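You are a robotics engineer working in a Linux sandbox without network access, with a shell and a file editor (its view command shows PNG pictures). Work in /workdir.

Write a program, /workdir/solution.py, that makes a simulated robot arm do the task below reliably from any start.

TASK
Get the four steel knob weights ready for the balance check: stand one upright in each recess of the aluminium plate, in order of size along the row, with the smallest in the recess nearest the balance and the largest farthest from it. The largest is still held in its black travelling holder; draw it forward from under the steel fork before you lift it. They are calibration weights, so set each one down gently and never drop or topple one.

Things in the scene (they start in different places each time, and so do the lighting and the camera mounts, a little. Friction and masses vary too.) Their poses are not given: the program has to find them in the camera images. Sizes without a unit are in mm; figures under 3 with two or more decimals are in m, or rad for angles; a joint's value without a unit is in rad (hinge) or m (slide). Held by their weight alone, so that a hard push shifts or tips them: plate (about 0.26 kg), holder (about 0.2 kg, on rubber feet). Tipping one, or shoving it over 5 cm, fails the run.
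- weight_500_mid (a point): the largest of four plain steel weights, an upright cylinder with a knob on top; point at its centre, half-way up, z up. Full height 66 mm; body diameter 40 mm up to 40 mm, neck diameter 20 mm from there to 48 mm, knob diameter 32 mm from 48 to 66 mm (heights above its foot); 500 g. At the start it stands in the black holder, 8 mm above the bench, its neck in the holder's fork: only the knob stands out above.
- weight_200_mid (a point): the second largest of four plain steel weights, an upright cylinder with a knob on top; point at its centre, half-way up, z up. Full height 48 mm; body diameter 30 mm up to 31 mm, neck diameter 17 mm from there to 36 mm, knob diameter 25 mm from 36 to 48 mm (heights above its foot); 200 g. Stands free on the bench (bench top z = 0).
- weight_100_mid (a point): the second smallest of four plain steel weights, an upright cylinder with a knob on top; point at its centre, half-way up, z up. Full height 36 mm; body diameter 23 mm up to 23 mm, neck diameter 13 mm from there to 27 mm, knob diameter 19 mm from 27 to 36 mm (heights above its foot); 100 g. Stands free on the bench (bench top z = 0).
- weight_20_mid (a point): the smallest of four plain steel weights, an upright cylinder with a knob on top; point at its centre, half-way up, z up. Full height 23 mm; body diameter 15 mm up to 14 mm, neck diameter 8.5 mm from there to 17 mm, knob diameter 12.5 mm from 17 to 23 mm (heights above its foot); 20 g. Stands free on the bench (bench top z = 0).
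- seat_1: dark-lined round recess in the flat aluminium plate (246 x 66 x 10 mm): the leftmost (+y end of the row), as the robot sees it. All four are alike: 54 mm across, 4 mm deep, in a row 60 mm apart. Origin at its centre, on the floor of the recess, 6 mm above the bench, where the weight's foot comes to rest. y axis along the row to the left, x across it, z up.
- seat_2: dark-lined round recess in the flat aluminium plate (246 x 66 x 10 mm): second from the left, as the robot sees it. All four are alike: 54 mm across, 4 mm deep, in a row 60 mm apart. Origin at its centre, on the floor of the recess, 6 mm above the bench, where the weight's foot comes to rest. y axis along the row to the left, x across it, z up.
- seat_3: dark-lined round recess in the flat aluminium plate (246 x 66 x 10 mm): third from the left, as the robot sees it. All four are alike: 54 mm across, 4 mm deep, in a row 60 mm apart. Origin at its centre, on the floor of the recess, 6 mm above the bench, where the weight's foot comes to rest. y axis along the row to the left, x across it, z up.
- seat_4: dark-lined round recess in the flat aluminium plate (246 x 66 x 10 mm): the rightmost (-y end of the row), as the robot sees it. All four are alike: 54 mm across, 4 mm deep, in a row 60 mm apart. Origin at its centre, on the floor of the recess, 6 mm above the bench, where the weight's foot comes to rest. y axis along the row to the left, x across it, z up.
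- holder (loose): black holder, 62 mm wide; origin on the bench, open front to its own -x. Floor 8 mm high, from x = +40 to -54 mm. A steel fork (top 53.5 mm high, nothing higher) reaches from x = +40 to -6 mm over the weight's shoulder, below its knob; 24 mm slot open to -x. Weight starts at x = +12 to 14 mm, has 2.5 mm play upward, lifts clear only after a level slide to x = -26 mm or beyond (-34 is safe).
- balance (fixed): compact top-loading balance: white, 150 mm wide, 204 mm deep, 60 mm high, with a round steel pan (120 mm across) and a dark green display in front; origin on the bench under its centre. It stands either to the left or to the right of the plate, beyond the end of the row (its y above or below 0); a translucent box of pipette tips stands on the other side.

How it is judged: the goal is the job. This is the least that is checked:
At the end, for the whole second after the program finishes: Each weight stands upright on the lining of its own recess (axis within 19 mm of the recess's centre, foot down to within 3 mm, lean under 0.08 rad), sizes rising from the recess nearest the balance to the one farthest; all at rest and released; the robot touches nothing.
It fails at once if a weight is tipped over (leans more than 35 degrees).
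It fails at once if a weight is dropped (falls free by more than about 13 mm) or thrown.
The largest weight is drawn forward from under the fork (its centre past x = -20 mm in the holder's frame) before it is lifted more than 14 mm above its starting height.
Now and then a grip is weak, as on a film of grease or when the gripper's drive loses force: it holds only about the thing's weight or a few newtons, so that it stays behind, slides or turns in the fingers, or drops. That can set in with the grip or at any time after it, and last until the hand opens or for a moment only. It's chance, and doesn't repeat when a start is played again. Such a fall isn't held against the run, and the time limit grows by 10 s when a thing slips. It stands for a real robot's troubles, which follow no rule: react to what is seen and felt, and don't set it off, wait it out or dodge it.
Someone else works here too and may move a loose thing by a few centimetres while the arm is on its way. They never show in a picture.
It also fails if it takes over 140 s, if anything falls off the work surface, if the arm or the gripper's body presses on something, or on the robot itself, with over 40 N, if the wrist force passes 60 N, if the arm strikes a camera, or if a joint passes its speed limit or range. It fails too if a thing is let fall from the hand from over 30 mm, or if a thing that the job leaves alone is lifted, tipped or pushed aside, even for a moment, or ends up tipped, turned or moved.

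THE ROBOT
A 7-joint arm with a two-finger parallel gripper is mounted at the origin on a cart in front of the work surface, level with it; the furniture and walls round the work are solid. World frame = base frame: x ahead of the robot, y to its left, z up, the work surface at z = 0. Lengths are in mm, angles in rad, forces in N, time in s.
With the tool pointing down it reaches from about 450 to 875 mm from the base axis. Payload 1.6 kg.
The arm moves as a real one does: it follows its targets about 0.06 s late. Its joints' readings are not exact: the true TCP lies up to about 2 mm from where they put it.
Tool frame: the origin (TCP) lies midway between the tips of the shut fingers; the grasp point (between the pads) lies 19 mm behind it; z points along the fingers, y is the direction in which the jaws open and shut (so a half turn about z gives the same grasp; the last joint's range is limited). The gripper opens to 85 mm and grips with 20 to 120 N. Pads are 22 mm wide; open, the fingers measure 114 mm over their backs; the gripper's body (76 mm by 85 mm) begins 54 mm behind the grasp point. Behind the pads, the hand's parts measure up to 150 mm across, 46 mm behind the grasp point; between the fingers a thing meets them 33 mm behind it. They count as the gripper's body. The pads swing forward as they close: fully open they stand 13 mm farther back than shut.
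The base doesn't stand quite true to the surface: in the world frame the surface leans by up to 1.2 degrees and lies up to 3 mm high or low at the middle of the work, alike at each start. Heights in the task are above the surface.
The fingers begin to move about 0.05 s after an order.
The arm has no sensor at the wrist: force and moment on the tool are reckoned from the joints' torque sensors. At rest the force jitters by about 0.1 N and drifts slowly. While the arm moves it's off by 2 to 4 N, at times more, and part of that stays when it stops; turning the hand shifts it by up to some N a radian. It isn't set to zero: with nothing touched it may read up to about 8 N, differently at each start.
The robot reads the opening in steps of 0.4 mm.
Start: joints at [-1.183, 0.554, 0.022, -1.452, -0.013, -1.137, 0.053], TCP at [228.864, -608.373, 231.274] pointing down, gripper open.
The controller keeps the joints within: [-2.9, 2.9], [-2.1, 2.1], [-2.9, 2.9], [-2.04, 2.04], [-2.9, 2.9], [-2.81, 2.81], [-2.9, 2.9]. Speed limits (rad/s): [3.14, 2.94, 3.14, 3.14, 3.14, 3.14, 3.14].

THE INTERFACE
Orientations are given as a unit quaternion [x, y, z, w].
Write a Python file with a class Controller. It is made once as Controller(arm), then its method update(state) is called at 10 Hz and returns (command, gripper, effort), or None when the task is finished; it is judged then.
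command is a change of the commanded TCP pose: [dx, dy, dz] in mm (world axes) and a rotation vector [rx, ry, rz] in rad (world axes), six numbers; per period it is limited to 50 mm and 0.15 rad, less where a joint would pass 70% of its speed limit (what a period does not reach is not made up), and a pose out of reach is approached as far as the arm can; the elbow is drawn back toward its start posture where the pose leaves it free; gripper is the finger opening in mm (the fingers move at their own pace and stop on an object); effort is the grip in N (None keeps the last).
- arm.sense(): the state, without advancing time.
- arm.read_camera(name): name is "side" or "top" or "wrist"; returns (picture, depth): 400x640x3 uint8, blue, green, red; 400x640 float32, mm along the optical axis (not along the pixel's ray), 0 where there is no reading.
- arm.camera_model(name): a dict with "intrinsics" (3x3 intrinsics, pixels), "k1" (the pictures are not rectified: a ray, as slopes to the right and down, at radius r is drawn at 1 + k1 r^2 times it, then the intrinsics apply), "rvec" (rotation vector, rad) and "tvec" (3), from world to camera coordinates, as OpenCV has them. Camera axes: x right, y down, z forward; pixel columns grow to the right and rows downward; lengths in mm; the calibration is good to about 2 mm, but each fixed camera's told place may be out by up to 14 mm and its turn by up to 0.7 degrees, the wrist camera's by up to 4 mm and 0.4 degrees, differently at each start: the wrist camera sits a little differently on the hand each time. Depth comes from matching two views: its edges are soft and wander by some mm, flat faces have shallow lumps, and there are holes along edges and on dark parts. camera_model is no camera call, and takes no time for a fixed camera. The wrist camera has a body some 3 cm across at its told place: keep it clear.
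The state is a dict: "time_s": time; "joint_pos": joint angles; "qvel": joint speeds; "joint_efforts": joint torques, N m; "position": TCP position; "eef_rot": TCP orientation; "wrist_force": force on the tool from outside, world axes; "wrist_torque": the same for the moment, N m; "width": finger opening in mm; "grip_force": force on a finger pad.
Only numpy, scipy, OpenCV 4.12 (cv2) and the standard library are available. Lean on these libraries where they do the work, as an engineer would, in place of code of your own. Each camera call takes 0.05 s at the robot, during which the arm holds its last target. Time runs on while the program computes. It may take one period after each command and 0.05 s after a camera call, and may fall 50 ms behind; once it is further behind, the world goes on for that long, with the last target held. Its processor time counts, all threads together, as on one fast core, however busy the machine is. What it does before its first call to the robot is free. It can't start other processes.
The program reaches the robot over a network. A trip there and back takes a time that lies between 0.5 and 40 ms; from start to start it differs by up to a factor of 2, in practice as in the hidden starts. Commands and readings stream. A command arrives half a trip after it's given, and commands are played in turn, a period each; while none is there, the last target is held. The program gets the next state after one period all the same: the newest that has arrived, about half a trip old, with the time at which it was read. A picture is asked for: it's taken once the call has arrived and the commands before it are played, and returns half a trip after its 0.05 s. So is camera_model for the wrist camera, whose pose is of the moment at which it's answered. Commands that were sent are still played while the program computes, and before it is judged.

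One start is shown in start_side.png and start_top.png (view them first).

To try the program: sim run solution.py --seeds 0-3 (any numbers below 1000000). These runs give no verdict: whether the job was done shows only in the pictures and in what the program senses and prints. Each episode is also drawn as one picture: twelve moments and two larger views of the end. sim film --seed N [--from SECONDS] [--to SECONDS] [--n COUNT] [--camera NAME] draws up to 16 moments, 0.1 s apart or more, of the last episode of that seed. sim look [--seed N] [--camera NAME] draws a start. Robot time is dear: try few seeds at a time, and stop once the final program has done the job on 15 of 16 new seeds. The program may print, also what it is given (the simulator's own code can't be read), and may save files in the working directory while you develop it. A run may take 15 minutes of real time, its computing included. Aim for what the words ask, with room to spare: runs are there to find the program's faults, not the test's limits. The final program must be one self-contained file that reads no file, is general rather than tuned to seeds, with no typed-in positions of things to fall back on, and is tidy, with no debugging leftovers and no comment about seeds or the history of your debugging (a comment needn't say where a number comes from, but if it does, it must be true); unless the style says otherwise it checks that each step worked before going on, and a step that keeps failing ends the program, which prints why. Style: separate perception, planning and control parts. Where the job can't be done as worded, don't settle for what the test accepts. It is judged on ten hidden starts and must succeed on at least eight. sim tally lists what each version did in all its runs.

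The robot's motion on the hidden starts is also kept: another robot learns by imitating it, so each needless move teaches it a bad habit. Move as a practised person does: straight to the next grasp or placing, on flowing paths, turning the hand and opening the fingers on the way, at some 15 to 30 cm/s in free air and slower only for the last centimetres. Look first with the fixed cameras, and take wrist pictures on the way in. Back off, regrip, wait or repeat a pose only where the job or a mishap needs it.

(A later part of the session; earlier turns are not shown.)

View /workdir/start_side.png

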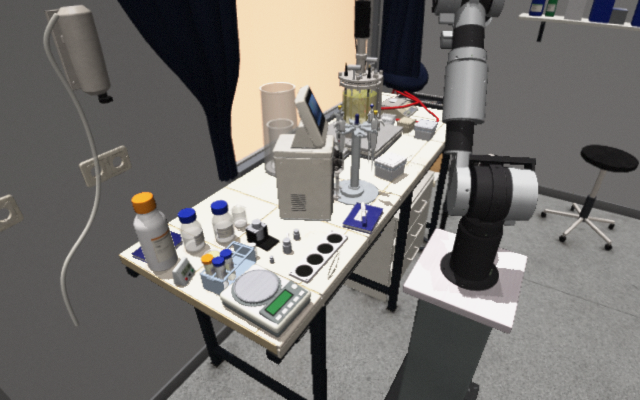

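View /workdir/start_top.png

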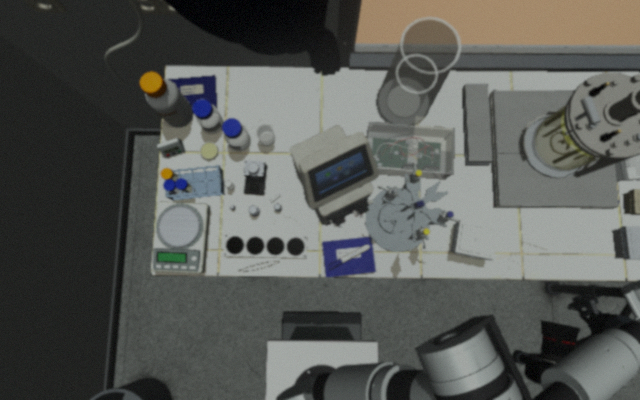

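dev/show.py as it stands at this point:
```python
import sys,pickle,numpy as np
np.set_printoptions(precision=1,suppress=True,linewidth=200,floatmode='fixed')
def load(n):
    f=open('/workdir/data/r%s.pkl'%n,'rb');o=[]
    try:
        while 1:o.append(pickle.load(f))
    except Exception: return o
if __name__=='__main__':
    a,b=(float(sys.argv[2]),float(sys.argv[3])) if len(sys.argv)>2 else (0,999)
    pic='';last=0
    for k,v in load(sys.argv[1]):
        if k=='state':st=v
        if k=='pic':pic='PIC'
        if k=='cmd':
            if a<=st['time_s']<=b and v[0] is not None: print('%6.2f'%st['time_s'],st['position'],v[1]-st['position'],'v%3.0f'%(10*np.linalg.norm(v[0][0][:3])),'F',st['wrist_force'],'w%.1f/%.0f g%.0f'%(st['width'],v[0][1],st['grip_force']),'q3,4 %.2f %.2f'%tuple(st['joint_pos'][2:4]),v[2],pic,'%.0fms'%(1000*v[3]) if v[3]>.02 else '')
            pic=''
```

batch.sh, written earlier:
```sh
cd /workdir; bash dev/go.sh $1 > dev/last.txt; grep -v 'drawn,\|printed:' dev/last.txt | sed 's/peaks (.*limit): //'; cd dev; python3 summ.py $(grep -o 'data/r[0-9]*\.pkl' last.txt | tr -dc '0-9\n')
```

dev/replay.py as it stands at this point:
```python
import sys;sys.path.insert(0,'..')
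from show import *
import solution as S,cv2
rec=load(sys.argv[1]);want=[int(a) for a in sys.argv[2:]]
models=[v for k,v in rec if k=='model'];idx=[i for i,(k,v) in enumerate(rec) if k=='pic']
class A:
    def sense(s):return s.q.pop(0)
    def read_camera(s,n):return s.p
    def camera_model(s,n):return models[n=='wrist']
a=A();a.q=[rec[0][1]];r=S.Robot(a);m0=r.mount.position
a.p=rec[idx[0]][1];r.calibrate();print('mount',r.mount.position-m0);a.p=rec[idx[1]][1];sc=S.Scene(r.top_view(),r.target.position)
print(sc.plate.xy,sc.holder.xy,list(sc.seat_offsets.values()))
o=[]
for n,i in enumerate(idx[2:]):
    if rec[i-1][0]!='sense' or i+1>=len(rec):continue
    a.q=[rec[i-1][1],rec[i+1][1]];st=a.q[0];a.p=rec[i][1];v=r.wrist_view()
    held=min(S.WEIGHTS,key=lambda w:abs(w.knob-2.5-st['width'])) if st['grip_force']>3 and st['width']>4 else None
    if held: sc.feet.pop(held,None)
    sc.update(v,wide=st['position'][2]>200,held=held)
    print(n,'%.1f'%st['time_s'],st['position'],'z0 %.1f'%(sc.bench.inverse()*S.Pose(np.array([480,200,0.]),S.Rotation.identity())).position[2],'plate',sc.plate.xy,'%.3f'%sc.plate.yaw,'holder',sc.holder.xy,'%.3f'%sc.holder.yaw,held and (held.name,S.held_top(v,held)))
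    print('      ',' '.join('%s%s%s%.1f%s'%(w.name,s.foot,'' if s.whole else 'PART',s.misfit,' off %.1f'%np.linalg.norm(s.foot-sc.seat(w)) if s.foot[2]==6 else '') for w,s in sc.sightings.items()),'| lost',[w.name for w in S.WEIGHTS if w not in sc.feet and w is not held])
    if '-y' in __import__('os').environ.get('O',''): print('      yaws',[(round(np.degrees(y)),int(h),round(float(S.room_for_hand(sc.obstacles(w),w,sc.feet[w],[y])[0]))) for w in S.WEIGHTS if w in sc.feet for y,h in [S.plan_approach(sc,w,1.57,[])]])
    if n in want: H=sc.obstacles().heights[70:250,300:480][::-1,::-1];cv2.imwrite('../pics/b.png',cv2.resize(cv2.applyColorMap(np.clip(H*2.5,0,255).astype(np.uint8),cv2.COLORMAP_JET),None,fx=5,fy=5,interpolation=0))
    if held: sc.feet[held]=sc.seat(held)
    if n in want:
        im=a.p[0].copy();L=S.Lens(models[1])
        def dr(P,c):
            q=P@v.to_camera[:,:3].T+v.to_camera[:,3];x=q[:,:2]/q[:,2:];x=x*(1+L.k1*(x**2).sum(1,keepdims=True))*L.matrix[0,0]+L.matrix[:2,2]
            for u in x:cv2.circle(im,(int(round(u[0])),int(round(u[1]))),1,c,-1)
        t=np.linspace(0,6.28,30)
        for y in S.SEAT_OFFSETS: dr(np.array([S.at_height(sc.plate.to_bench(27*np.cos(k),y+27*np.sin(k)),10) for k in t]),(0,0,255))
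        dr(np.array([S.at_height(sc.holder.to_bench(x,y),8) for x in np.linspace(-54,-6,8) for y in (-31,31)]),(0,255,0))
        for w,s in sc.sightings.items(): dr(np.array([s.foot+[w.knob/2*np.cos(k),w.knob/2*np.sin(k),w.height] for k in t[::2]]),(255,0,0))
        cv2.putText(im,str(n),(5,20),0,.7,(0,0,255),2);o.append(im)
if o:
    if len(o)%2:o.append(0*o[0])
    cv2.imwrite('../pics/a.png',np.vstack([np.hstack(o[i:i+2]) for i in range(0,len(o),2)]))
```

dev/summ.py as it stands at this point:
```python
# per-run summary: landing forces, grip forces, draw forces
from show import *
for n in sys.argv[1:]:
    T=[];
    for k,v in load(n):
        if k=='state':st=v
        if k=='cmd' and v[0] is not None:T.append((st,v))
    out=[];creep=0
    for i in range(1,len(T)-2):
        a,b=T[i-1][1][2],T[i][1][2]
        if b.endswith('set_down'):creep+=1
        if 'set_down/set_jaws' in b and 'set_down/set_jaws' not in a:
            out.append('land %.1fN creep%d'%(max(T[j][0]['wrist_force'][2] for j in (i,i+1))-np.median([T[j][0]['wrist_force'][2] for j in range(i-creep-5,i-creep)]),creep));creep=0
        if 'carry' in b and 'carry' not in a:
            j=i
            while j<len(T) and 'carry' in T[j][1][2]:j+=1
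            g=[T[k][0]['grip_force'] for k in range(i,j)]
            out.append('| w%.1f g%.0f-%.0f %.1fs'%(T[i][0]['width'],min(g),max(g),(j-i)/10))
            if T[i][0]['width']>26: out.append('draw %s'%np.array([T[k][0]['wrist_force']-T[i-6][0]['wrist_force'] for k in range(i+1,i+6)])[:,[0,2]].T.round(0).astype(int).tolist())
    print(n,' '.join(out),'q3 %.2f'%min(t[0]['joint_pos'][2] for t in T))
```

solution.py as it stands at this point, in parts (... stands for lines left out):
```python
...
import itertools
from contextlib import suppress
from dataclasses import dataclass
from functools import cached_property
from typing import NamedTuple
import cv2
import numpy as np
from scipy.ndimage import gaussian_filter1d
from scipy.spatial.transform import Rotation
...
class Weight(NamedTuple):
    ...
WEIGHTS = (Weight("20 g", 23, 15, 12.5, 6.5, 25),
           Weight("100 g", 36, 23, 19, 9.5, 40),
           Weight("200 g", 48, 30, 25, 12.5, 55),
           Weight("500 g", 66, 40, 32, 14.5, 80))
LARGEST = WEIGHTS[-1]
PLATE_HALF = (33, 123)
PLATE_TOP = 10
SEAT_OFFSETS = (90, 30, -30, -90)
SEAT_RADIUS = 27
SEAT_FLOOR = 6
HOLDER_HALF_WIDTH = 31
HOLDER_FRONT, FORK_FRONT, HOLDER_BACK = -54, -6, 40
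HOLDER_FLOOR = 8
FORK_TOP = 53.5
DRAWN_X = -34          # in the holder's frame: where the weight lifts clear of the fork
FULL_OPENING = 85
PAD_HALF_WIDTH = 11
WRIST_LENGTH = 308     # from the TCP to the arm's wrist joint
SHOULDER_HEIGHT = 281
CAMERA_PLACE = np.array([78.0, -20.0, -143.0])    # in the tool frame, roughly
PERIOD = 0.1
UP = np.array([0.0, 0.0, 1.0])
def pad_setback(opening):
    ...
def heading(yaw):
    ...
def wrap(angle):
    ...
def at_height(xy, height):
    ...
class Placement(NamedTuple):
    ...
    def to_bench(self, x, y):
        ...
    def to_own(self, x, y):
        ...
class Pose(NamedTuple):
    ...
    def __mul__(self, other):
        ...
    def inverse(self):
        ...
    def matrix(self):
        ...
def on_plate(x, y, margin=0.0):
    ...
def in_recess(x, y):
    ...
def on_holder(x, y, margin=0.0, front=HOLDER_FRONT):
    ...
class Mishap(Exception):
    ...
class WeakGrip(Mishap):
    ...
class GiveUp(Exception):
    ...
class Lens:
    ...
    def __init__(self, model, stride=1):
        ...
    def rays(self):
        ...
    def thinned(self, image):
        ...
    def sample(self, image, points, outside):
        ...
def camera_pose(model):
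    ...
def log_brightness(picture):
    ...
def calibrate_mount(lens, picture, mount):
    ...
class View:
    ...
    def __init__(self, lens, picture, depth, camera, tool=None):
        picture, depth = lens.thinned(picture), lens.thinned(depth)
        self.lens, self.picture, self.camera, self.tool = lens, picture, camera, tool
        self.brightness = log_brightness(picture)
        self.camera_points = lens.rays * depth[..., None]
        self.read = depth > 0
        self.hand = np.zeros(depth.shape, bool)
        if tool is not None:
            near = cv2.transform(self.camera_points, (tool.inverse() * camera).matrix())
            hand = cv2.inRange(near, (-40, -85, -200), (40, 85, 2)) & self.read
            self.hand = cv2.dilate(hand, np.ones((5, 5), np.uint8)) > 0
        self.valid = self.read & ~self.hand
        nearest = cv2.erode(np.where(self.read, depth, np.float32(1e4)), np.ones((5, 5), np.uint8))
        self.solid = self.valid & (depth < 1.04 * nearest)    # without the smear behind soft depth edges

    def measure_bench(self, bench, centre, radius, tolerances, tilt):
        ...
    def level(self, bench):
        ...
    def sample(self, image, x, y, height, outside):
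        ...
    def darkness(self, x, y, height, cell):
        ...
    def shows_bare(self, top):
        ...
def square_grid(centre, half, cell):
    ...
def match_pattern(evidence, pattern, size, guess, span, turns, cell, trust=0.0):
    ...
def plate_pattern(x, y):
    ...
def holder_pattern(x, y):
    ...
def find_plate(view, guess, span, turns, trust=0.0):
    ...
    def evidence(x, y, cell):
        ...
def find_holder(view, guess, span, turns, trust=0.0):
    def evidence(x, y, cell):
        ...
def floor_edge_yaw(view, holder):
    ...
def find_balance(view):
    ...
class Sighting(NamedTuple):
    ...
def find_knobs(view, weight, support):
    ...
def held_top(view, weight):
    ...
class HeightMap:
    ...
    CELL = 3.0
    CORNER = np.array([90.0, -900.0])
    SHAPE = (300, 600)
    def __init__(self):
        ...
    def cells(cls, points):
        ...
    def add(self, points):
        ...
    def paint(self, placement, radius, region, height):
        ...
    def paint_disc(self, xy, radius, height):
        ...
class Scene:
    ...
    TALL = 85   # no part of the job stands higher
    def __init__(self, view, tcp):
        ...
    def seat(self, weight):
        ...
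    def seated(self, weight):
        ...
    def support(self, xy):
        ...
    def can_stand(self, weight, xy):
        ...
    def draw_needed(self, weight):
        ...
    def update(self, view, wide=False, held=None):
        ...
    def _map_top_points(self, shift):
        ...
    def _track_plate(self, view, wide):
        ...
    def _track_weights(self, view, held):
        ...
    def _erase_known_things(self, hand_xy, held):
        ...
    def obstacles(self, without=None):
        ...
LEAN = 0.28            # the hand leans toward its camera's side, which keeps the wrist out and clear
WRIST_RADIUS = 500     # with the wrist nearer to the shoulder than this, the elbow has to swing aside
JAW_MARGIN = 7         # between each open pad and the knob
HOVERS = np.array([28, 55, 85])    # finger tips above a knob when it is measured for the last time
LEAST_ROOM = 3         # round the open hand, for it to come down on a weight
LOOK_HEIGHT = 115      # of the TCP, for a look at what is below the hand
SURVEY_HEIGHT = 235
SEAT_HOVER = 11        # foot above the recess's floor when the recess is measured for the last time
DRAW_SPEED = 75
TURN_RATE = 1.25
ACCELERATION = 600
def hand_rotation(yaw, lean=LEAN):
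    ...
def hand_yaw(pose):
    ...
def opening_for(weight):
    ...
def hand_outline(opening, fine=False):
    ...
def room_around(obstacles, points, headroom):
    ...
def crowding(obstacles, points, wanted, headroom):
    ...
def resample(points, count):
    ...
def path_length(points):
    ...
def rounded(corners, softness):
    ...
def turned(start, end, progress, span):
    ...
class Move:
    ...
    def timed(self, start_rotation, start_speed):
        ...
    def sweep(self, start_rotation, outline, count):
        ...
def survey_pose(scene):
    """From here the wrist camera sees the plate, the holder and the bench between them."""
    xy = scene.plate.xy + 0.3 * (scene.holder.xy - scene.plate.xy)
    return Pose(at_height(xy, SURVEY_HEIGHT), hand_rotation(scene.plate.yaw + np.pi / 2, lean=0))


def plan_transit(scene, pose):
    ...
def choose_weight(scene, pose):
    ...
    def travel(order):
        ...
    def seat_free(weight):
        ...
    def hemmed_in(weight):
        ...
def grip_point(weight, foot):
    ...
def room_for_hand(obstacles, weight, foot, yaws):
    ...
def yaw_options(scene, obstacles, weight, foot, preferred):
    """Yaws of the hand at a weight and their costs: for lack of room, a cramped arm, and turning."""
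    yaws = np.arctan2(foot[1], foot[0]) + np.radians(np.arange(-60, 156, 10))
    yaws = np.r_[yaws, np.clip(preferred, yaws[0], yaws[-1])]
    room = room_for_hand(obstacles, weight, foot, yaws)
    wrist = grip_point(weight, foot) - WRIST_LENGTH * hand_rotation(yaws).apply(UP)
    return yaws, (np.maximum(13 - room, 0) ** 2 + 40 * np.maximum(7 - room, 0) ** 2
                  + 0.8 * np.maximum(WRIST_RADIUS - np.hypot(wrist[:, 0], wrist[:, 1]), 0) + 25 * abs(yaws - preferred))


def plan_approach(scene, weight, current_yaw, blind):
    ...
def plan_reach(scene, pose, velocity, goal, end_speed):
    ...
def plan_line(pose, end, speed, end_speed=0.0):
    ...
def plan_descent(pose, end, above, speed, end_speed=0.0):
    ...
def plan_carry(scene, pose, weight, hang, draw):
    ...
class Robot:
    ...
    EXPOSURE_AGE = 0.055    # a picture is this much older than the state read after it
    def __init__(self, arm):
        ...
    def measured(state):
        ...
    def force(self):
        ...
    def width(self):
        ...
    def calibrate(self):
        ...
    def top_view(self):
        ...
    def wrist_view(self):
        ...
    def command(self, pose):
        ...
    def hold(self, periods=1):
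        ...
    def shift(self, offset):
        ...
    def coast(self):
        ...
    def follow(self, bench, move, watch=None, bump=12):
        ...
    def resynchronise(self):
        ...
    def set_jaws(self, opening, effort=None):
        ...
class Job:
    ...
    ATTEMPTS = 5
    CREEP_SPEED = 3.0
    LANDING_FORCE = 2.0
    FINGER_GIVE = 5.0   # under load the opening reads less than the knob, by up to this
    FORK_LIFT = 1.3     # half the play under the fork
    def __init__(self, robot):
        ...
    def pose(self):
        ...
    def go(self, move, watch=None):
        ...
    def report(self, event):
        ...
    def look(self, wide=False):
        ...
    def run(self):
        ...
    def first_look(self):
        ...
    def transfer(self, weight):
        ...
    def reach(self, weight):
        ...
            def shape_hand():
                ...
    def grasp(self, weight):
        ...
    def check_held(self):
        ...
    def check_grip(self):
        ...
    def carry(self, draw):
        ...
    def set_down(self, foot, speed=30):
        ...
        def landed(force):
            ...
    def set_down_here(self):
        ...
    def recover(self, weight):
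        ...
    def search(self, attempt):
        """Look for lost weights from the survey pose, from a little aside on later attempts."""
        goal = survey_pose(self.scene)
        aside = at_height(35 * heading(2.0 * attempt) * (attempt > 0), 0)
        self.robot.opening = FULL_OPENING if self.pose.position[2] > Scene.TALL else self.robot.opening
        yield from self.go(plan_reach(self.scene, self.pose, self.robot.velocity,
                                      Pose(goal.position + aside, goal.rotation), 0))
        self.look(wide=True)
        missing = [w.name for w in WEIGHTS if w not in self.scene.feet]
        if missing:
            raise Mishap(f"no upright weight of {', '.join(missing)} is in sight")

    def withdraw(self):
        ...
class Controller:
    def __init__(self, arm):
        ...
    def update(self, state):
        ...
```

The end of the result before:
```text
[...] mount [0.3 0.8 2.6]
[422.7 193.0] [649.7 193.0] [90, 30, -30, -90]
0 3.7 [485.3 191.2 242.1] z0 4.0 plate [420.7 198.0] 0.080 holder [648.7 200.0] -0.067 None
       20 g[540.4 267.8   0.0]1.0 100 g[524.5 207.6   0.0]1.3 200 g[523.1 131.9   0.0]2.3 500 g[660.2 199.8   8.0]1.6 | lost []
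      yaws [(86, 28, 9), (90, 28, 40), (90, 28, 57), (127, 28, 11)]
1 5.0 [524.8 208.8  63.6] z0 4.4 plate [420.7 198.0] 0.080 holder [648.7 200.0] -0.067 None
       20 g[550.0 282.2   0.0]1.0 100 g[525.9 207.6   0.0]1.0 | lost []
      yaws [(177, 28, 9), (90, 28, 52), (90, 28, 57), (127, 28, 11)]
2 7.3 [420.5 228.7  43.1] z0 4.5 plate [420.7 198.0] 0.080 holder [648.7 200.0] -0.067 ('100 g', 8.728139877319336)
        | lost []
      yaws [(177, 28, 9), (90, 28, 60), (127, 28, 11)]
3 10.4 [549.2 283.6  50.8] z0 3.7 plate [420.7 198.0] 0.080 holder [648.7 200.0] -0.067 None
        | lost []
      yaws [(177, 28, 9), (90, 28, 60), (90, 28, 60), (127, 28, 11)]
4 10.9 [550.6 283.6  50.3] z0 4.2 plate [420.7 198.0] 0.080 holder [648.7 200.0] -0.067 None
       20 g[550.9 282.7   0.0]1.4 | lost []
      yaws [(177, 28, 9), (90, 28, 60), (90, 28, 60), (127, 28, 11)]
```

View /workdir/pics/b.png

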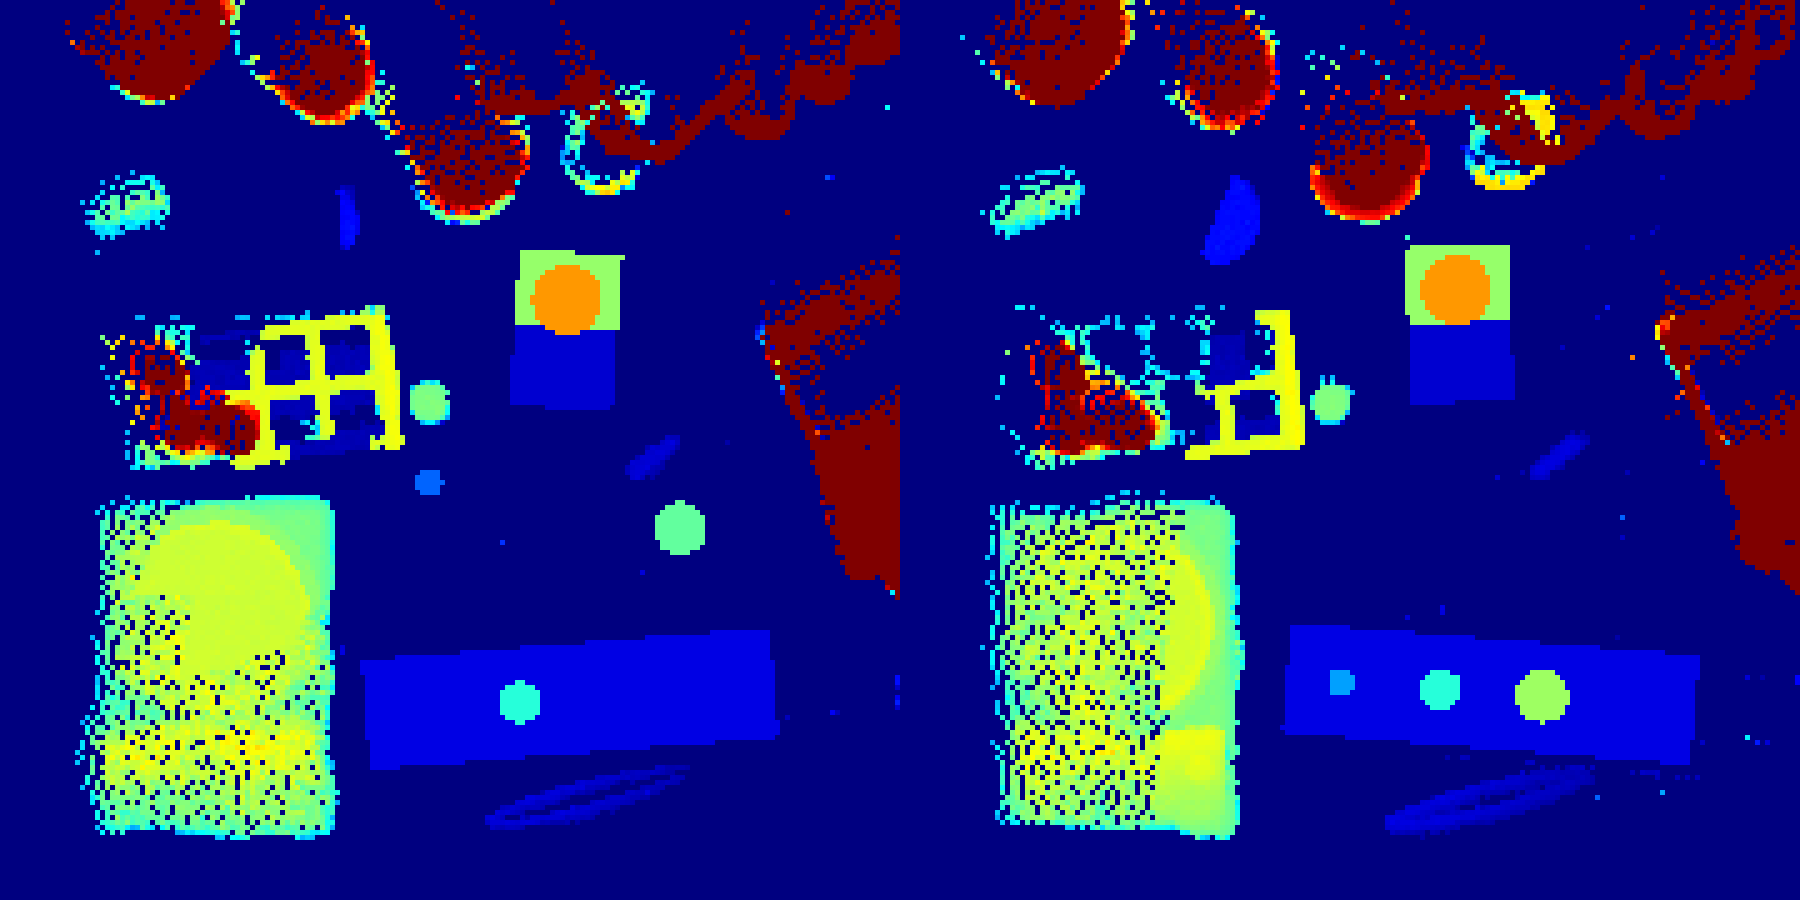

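```bash
cd /workdir; python3 - <<'E'
s=open('solution.py').read()
def rep(a,b):
    global s
    assert s.count(a)==1,(s.count(a),a)
    s=s.replace(a,b)
rep('''            hand = cv2.inRange(near, (-40, -85, -200), (40, 85, 2)) & self.read
            self.hand = cv2.dilate(hand, np.ones((5, 5), np.uint8)) > 0''','''            fingers = cv2.inRange(near, (-17, -80, -60), (17, 80, 2))
            body = cv2.inRange(near, (-42, -80, -200), (42, 80, -58))
            self.hand = cv2.dilate((fingers | body) & self.read, np.ones((7, 7), np.uint8)) > 0''')
rep('''        nearest = cv2.erode(np.where(self.read, depth, np.float32(1e4)), np.ones((5, 5), np.uint8))
        self.solid = self.valid & (depth < 1.04 * nearest)    # without the smear behind soft depth edges
''','''        # Solid points: neither stray readings nor the smear behind a soft depth edge.
        typical = cv2.medianBlur(np.where(self.read, depth, np.float32(1e4)), 3)
        nearest = cv2.erode(typical, np.ones((5, 5), np.uint8))
        self.solid = self.valid & (depth > 0.985 * typical) & (depth < 1.04 * nearest)
''')
rep("np.arange(-60, 156, 10)","np.arange(-20, 151, 10)")
open('solution.py','w').write(s)
E
cd dev; for n in 2361 2420 2110 2410; do python3 replay.py $n 4 8 | grep -o "lost.*\|PART" | tr '\n' ' '; echo; cp ../pics/b.png ../pics/m$n.png; done; python3 -c "
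import cv2,numpy as np;I=[cv2.imread('../pics/m%d.png'%n)[150:,100:] for n in (2361,2420,2110,2410)];cv2.imwrite('../pics/b.png',np.vstack([np.hstack(I[:2]),np.hstack(I[2:])]))"; cd ..; sed -i "s/'q3 %.2f'%min(t\[0\]\['joint_pos'\]\[2\] for t in T)/'q3 %.2f q7 %.2f'%tuple(min(t[0]['joint_pos'][j] for t in T) for j in (2,6))/" dev/summ.py; bash dev/batch.sh 8,16,18,20-24
```

View /workdir/pics/b.png

```text
lost [] lost [] lost [] lost [] lost [] 
lost [] lost [] lost [] lost [] lost [] lost [] lost [] lost [] lost [] lost [] lost [] 
lost [] lost [] lost [] lost [] lost [] lost [] lost [] lost [] lost [] lost [] 
lost [] lost [] lost [] lost [] lost [] lost [] lost [] lost [] lost [] lost [] 
seed 8: ran (28.71 s, 0.17 s of it while the program computed)
  {'wrist_N': 10.65, 'joint_speed': 0.38}; upsets: ['weight_20 was moved 16 mm at 4.6 s']
    /workdir/data/r2672.pkl
seed 16: ran (28.84 s, 0.1 s of it while the program computed)
  {'wrist_N': 9.0, 'joint_speed': 0.28}; upsets: ['weight_20 was moved 20 mm at 4.0 s']
    /workdir/data/r2676.pkl
seed 18: ran (29.53 s, 0.08 s of it while the program computed)
  {'wrist_N': 8.36, 'joint_speed': 0.36}; upsets: ['weight_20 was moved 35 mm at 4.3 s']
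    /workdir/data/r2678.pkl
    5.0 s: the 20 g weight has been moved
seed 20: ran (29.66 s, 0.08 s of it while the program computed)
  {'wrist_N': 8.67, 'joint_speed': 0.25}; upsets: ['weight_20 was moved 26 mm at 4.0 s']
    /workdir/data/r2677.pkl
seed 21: ran (27.37 s, 0.05 s of it while the program computed)
  {'wrist_N': 8.22, 'joint_speed': 0.34}
    /workdir/data/r2711.pkl
seed 22: ran (28.15 s, 0.05 s of it while the program computed)
  {'wrist_N': 8.36, 'joint_speed': 0.31}
    /workdir/data/r2719.pkl
seed 23: ran (28.38 s, 0.07 s of it while the program computed)
  {'wrist_N': 10.88, 'joint_speed': 0.32}; upsets: ['weight_20 was moved 27 mm at 3.7 s']
    /workdir/data/r2723.pkl
seed 24: ran (28.06 s, 0.09 s of it while the program computed)
  {'wrist_N': 9.38, 'joint_speed': 0.27}; upsets: ['weight_20 was moved 35 mm at 3.7 s']
    /workdir/data/r2726.pkl
8 run
2672 | w16.4 g39-39 1.2s land 1.0N creep6 | w10.0 g25-25 1.4s land 1.3N creep4 | w22.4 g53-54 1.5s land 2.5N creep6 | w28.8 g79-79 2.6s draw [[2, 2, 1, 1, 2], [-6, -5, -6, -5, -6]] land 5.2N creep7 q3 -0.58 q7 -2.11
2676 | w16.4 g39-39 1.3s land 0.8N creep6 | w22.4 g54-54 1.3s land 2.6N creep6 | w10.3 g24-24 2.2s land 0.5N creep6 | w28.8 g79-80 2.4s draw [[1, 3, 2, 1, 2], [-4, -2, -3, -4, -3]] land 4.3N creep5 q3 -0.17 q7 -1.17
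2678 | w10.3 g24-24 1.4s land 1.0N creep7 | w22.4 g54-54 1.6s land 1.7N creep6 | w16.7 g39-39 1.4s land 0.7N creep5 | w28.8 g79-79 2.8s draw [[2, 1, 0, 1, 0], [-6, -3, -6, -6, -5]] land 4.4N creep9 q3 -0.46 q7 -1.68
2677 | w22.4 g54-54 1.3s land 2.6N creep2 | w16.7 g39-39 1.2s land 0.5N creep5 | w10.3 g24-25 1.9s land 1.0N creep7 | w28.8 g79-79 2.5s draw [[1, 2, 0, 0, 1], [-3, -2, -5, -4, -5]] land 4.5N creep6 q3 -0.30 q7 -1.23
2711 | w16.4 g39-39 1.2s land 0.8N creep6 | w10.3 g24-24 1.3s land 0.8N creep5 | w22.4 g54-54 1.3s land 2.1N creep5 | w28.8 g79-79 2.3s draw [[1, 1, 0, 0, 1], [-4, -3, -6, -6, -6]] land 5.0N creep7 q3 -0.26 q7 -1.34
2719 | w16.4 g39-39 1.3s land 0.6N creep5 | w10.0 g24-25 1.2s land 3.1N creep2 | w22.4 g51-54 1.4s land 1.8N creep7 | w28.8 g79-80 2.4s draw [[1, 3, 0, 1, 1], [-5, -3, -6, -4, -6]] land 5.3N creep7 q3 -0.22 q7 -1.11
2723 | w10.3 g25-25 1.7s land 3.4N creep5 | w22.4 g54-54 1.3s land 1.9N creep5 | w16.4 g39-39 1.6s land 1.5N creep2 | w28.8 g79-80 2.3s draw [[-1, 0, -2, 0, 0], [-5, -3, -5, -6, -5]] land 5.6N creep7 q3 -0.23 q7 -1.49
2726 | w16.4 g39-39 1.1s land 1.6N creep5 | w22.4 g53-54 1.6s land 2.2N creep6 | w10.3 g24-25 1.6s land 0.6N creep4 | w28.8 g79-79 2.7s draw [[1, 2, 1, 2, 1], [-2, -4, -5, -5, -4]] land 5.9N creep8 q3 -0.24 q7 -1.07
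```

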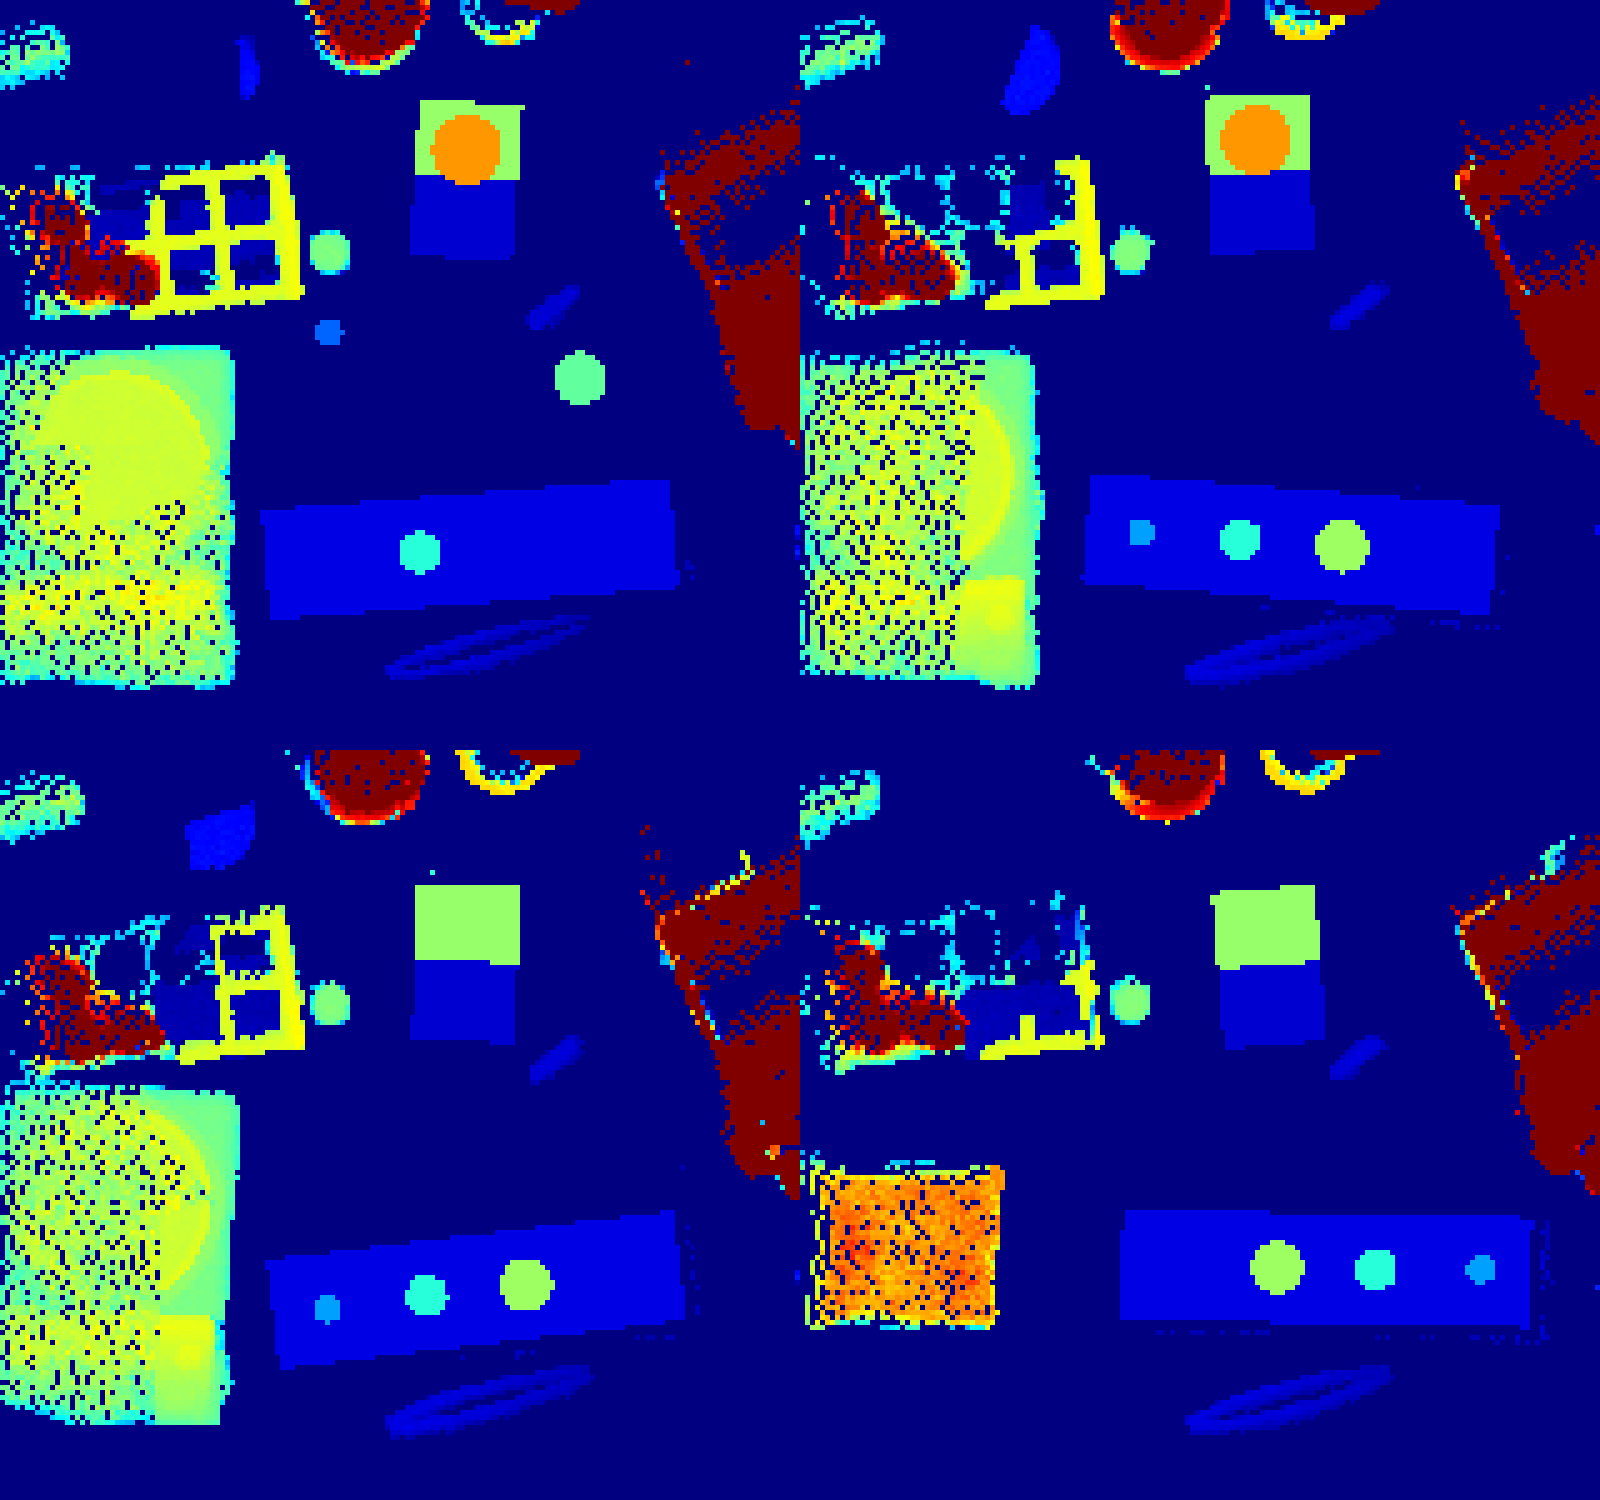

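```bash
cd /workdir; python3 - <<'E'
s=open('solution.py').read()
def rep(a,b):
    global s
    assert s.count(a)==1,(s.count(a),a)
    s=s.replace(a,b)
rep('''    xy = scene.plate.xy + 0.3 * (scene.holder.xy - scene.plate.xy)
    return Pose(at_height(xy, SURVEY_HEIGHT), hand_rotation(scene.plate.yaw + np.pi / 2, lean=0))''','''    yaw = scene.plate.yaw + np.pi / 2
    xy = scene.plate.xy + 0.3 * (scene.holder.xy - scene.plate.xy) + 20 * heading(yaw)
    return Pose(at_height(xy, SURVEY_HEIGHT), hand_rotation(yaw, lean=0))''')
rep("35 * heading(2.0 * attempt)","45 * heading(2.0 * attempt)")
rep("        self.robot.opening = FULL_OPENING if self.pose.position[2] > Scene.TALL else self.robot.opening\n","        if self.pose.position[2] > Scene.TALL:\n            self.robot.opening = FULL_OPENING    # the fingers hide less\n")
open('solution.py','w').write(s)
E
cat > dev/fault.py <<'E'

import random as _r, os as _o
_B=Controller
class Controller(_B):
    def __init__(s,arm):
        _B.__init__(s,arm); s.rng=_r.Random(_o.getpid()); s.plan={}; s.n={}; s.left=0
    def update(s,st):
        job=s.steps.gi_frame.f_locals.get('self'); w=job.held if job else None
        if w is not None:
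            if w not in s.plan: s.plan[w]=(s.rng.choice(['weak','drop']),s.rng.randint(2,19 if w is LARGEST else 10))
            s.n[w]=s.n.get(w,0)+1
            if s.n[w]==s.plan[w][1]: s.mode=s.plan[w][0]; s.left=2 if s.mode=='drop' else 8; s.w=w; print('   inject',w.name,s.plan[w],'%.1f'%st['time_s'],st['position'].round())
        if s.left and s.mode=='weak' and w is not None: st=dict(st,grip_force=2.0)
        c=_B.update(s,st)
        if s.left:
            s.left-=1
            if c is not None and s.mode=='drop' and c[1]==0: c=(c[0],s.w.knob+2,c[2])
        return c
E
EXTRA=dev/fault.py bash dev/batch.sh 25-28 | cut -c1-260
```

```text
seed 25: ran (26.36 s, 0.17 s of it while the program computed)
  {'wrist_N': 7.99, 'joint_speed': 0.33}
    /workdir/data/r2840.pkl
       inject 200 g ('drop', 4) 6.3 [534. 211.  53.]
    6.4 s: the grip on the 200 g weight has gone weak
    6.8 s: the 200 g weight slipped from the fingers
       inject 20 g ('drop', 10) 16.9 [465. 202.  34.]
    17.2 s: the grip on the 20 g weight has gone weak
    17.4 s: the 20 g weight slipped from the fingers
    20.2 s: no upright weight of 20 g is in sight
    21.3 s: no upright weight of 20 g is in sight
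    22.4 s: no upright weight of 20 g is in sight
    23.6 s: no upright weight of 20 g is in sight
    24.8 s: no upright weight of 20 g is in sight
    Stopped: after 5 attempts, no upright weight of 20 g is in sight
seed 26: ran (32.94 s, 0.11 s of it while the program computed)
  {'wrist_N': 9.86, 'joint_speed': 0.38}
    /workdir/data/r2842.pkl
       inject 20 g ('weak', 7) 6.8 [507. 178.  36.]
    6.8 s: the grip on the 20 g weight has gone weak
       inject 100 g ('drop', 6) 14.9 [520. 137.  46.]
    15.0 s: the grip on the 100 g weight has gone weak
    15.4 s: the 100 g weight slipped from the fingers
       inject 200 g ('drop', 10) 23.6 [462. 228.  58.]
    23.8 s: the grip on the 200 g weight has gone weak
    24.0 s: the 200 g weight slipped from the fingers
    26.6 s: no upright weight of 200 g is in sight
    27.7 s: no upright weight of 200 g is in sight
    28.9 s: no upright weight of 200 g is in sight
    30.1 s: no upright weight of 200 g is in sight
    31.4 s: no upright weight of 200 g is in sight
    Stopped: after 5 attempts, no upright weight of 200 g is in sight
seed 27: ran (42.48 s, 0.2 s of it while the program computed)
  {'wrist_N': 8.42, 'joint_speed': 0.34}; upsets: ['weight_20 was moved 32 mm at 3.6 s']
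    /workdir/data/r2841.pkl
       inject 20 g ('drop', 6) 6.6 [499. 200.  35.]
    6.7 s: the grip on the 20 g weight has gone weak
    7.0 s: the 20 g weight slipped from the fingers
       inject 200 g ('weak', 9) 10.9 [471. 137.  59.]
    11.3 s: the grip on the 200 g weight has gone weak
       inject 100 g ('weak', 3) 23.7 [535. 281.  34.]
    23.7 s: the grip on the 100 g weight has gone weak
       inject 500 g ('drop', 16) 33.9 [562. 234.  80.]
    34.0 s: the grip on the 500 g weight has gone weak
    34.4 s: the 500 g weight slipped from the fingers
seed 28: ran (40.28 s, 0.19 s of it while the program computed)
  {'wrist_N': 12.98, 'joint_speed': 0.34}
    /workdir/data/r2843.pkl
       inject 200 g ('weak', 2) 6.5 [523. 207.  33.]
    6.5 s: the grip on the 200 g weight has gone weak
       inject 20 g ('weak', 7) 14.0 [518. 165.  34.]
    14.0 s: the grip on the 20 g weight has gone weak
    16.6 s: the grip on the 20 g weight has gone weak
       inject 100 g ('weak', 2) 23.5 [522. 272.  24.]
    23.5 s: the grip on the 100 g weight has gone weak
       inject 500 g ('weak', 13) 32.0 [577. 191.  80.]
    32.2 s: the grip on the 500 g weight has gone weak
4 run
2840 | w22.4 g54-54 0.5s | w22.4 g54-54 1.4s land 1.6N creep9 | w10.3 g0-25 1.3s q3 -0.17 q7 -1.18
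2842 | w10.0 g25-25 0.7s land 2.6N creep5 | w10.3 g25-25 1.2s land 2.4N creep7 | w16.4 g39-39 0.7s | w16.4 g39-39 0.9s land 1.1N creep3 | w22.4 g2-54 1.2s q3 -0.24 q7 -1.24
2841 | w10.3 g25-25 0.7s | w22.4 g54-54 1.3s land 2.2N creep4 | w22.4 g54-54 0.6s land 1.5N creep7 | w10.3 g24-24 1.2s land -0.5N creep8 | w16.7 g39-39 0.3s land 2.2N creep5 | w16.7 g39-39 1.7s land 0.8N creep6 | w28.8 g79-79 1.5s draw [[1, 3, 2, 1, 2], [-5, -
2843 | w22.4 g54-54 0.2s land 2.1N creep6 | w22.4 g54-54 1.2s land 2.4N creep6 | w10.3 g24-24 0.7s land 0.1N creep5 | w10.3 g24-25 0.2s land 1.3N creep6 | w10.3 g24-24 1.3s land 0.9N creep6 | w16.7 g39-39 0.2s land 1.5N creep5 | w16.7 g39-39 1.1s land 1.7N cre
```

```bash
cd /workdir; sim film --seed 26 --from 23.5 --to 24.6 --n 12 --camera wrist; cd dev;  python3 show.py 2842 23.4 24.6; python3 show.py 2843 16 17.5; python3 replay.py 2840 6 7 >/dev/null; cp ../pics/a.png ../pics/c.png;  python3 replay.py 2842 8 9 10 11|tail -16
```

View /workdir/pics/c.png

```text
picture: /workdir/pics/part_1_26.png
 23.41 [487.3 249.2  57.1] [-22.9 -17.7   0.2] v164 F [ 1.4 -1.3 -4.0] w23.5/0 g27 q3,4 -0.06 -1.66 transfer/carry/follow  
 23.51 [474.9 238.6  57.8] [-23.0 -17.8  -0.0] v164 F [ 1.1 -1.7 -3.4] w23.5/0 g27 q3,4 -0.07 -1.71 transfer/carry/follow  
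 23.61 [462.4 228.0  58.2] [-22.7 -17.7  -0.0] v161 F [ 2.6 -0.8 -3.8] w23.5/27 g27 q3,4 -0.08 -1.75 transfer/carry/follow  
 23.71 [450.0 217.3  58.6] [-19.3 -14.7  -0.5] v118 F [ 1.7 -1.5 -4.7] w24.9/27 g2 q3,4 -0.09 -1.80 transfer/carry/follow  
 23.81 [438.3 207.0  59.3] [-7.6 -4.5 -1.2] v  0 F [ 1.4 -1.9 -2.4] w27.1/0 g0 q3,4 -0.10 -1.84 transfer/set_down_here/hold  
 23.91 [430.6 200.4  59.9] [ 0.2  2.1 -1.8] v  0 F [-0.1 -1.7 -1.9] w25.6/0 g0 q3,4 -0.10 -1.86 transfer/set_down_here/hold  
 24.01 [431.0 201.0  59.9] [-0.2  1.6 -1.8] v  0 F [ 1.2 -0.4 -2.0] w11.0/0 g0 q3,4 -0.10 -1.86 recover/hold  
 24.11 [431.1 201.5  59.1] [-0.4  1.1 -0.9] v  0 F [ 1.3 -1.0 -0.8] w0.0/39 g0 q3,4 -0.10 -1.86 recover/hold  
 24.21 [430.9 201.8  58.5] [-0.1  0.8  2.1] v 25 F [ 1.9 -1.2 -1.2] w1.4/39 g0 q3,4 -0.10 -1.86 recover/follow  
 24.31 [430.9 202.2  58.5] [0.0 0.6 9.5] v 74 F [ 1.7 -1.2 -0.9] w15.7/39 g0 q3,4 -0.10 -1.86 recover/follow  
 24.41 [430.5 202.1  60.6] [ 0.6  1.0 19.5] v123 F [ 1.3 -0.9 -1.3] w30.6/39 g0 q3,4 -0.10 -1.86 recover/follow  
 24.51 [430.5 202.0  68.9] [ 0.8  1.4 25.4] v142 F [ 1.4 -1.8 -3.8] w38.8/39 g0 q3,4 -0.10 -1.85 recover/follow  
 16.05 [513.0 174.1  12.1] [-0.5  0.9 -1.1] v  6 F [-3.7  3.4  5.7] w26.3/26 g0 q3,4 -0.16 -1.78 transfer/follow  
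 16.15 [512.9 174.3  12.0] [-0.3  0.8 -0.9] v  0 F [-4.1  3.5  5.9] w26.3/0 g0 q3,4 -0.16 -1.78 transfer/grasp/set_jaws/hold  
 16.25 [512.8 174.4  11.4] [-0.2  0.6 -0.3] v  0 F [-3.6  3.8  5.6] w22.8/0 g0 q3,4 -0.16 -1.78 transfer/grasp/set_jaws/hold  
 16.35 [512.8 174.4  11.4] [-0.2  0.7 -0.3] v  0 F [-3.3  4.4  9.5] w10.3/0 g24 q3,4 -0.16 -1.78 transfer/grasp/set_jaws/hold  
 16.45 [512.8 174.4  11.4] [-0.1  0.7  2.4] v 27 F [-3.0  4.7  8.8] w10.3/0 g24 q3,4 -0.16 -1.78 transfer/carry/follow  83ms
 16.55 [512.7 174.4  11.6] [-0.1  0.8 10.3] v 81 F [-2.8  4.0  6.8] w10.3/0 g25 q3,4 -0.16 -1.78 transfer/carry/follow  
 16.65 [511.5 173.9  14.8] [1.1 1.4 7.1] v  0 F [-3.5  2.4  4.2] w11.7/0 g5 q3,4 -0.16 -1.78 transfer/set_down_here/hold  
 16.75 [512.3 174.6  22.0] [ 0.3  0.7 -0.2] v  0 F [-3.8  3.1  5.7] w12.1/0 g4 q3,4 -0.16 -1.78 transfer/set_down_here/hold  
 16.85 [513.2 175.1  23.4] [-0.6  0.1 -3.0] v 14 F [-4.0  3.6  4.8] w12.1/0 g4 q3,4 -0.16 -1.78 transfer/set_down_here/set_down/follow PIC 145ms
 17.02 [512.9 174.9  22.5] [-0.3  0.4 -4.0] v 19 F [-3.7  3.2  4.6] w12.1/0 g4 q3,4 -0.16 -1.78 transfer/set_down_here/set_down/follow  
 17.12 [512.7 174.8  20.7] [-0.1  0.5 -4.1] v 19 F [-3.1  4.2  4.8] w12.1/0 g4 q3,4 -0.16 -1.78 transfer/set_down_here/set_down/follow  
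 17.23 [512.8 174.8  18.4] [-0.3  0.3 -3.8] v 19 F [-4.2  4.3  5.1] w12.1/0 g4 q3,4 -0.16 -1.78 transfer/set_down_here/set_down/follow  
 17.32 [513.0 175.0  16.3] [-0.4  0.2 -3.3] v 16 F [-4.1  3.7  4.7] w12.1/0 g4 q3,4 -0.16 -1.78 transfer/set_down_here/set_down/follow  
 17.43 [513.2 175.1  14.5] [-0.7  0.1 -2.3] v  8 F [-4.1  3.4  4.7] w12.1/0 g4 q3,4 -0.16 -1.78 transfer/set_down_here/set_down/follow  
13 27.7 [474.6 244.4 231.7] z0 3.2 plate [426.1 166.3] 0.060 holder [644.1 206.3] -0.182 None
       20 g[432.1  75.4   6.0]3.0 off 1.3 100 g[428.2 135.9   6.0]1.1 off 0.5 500 g[657.6 204.4   8.0]1.7 | lost ['200 g']
14 27.8 [474.9 243.9 230.9] z0 3.4 plate [426.1 166.3] 0.060 holder [644.1 206.3] -0.187 None
       20 g[432.5  77.5   6.0]4.3 off 1.4 100 g[428.8 135.9   6.0]2.5 off 1.0 500 g[656.9 204.2   8.0]1.2 | lost ['200 g']
15 28.9 [464.2 169.5 233.6] z0 3.6 plate [424.1 166.3] 0.060 holder [644.1 206.3] -0.185 None
       20 g[431.9  76.2   6.0]1.7 off 2.4 100 g[427.7 135.1   6.0]0.3 off 2.1 500 g[656.7 204.3   8.0]0.0 | lost ['200 g']
16 29.1 [464.2 168.8 232.7] z0 3.8 plate [424.1 166.3] 0.060 holder [644.1 206.3] -0.188 None
       20 g[431.9  75.3   6.0]1.4 off 2.6 100 g[427.7 135.6   6.0]1.4 off 2.0 500 g[656.9 204.3   8.0]1.2 | lost ['200 g']
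17 30.1 [534.1 189.7 231.8] z0 3.3 plate [426.1 166.3] 0.060 holder [644.1 206.3] -0.186 None
       20 g[433.0  75.8   6.0]3.0 off 1.6 100 g[428.4 134.9   6.0]2.0 off 1.5 500 g[657.8 204.3   8.0]2.0 | lost ['200 g']
18 30.3 [535.1 190.2 231.7] z0 3.3 plate [426.1 166.3] 0.060 holder [644.1 206.3] -0.179 None
       20 g[432.9  76.0   6.0]3.5 off 1.4 100 g[428.5 134.9   6.0]1.6 off 1.6 500 g[657.5 203.9   8.0]1.6 | lost ['200 g']
19 31.4 [487.4 247.5 231.8] z0 3.2 plate [426.1 166.3] 0.060 holder [646.1 206.3] -0.195 None
       100 g[429.4 135.7   6.0]2.3 off 1.6 500 g[657.9 204.6   8.0]1.8 | lost ['200 g']
20 31.5 [487.4 247.2 231.0] z0 3.3 plate [426.1 166.3] 0.060 holder [644.1 206.3] -0.200 None
       20 g[433.5  77.4   6.0]4.2 off 2.1 100 g[429.1 135.8   6.0]2.8 off 1.3 500 g[657.4 204.3   8.0]1.6 | lost ['200 g']
```

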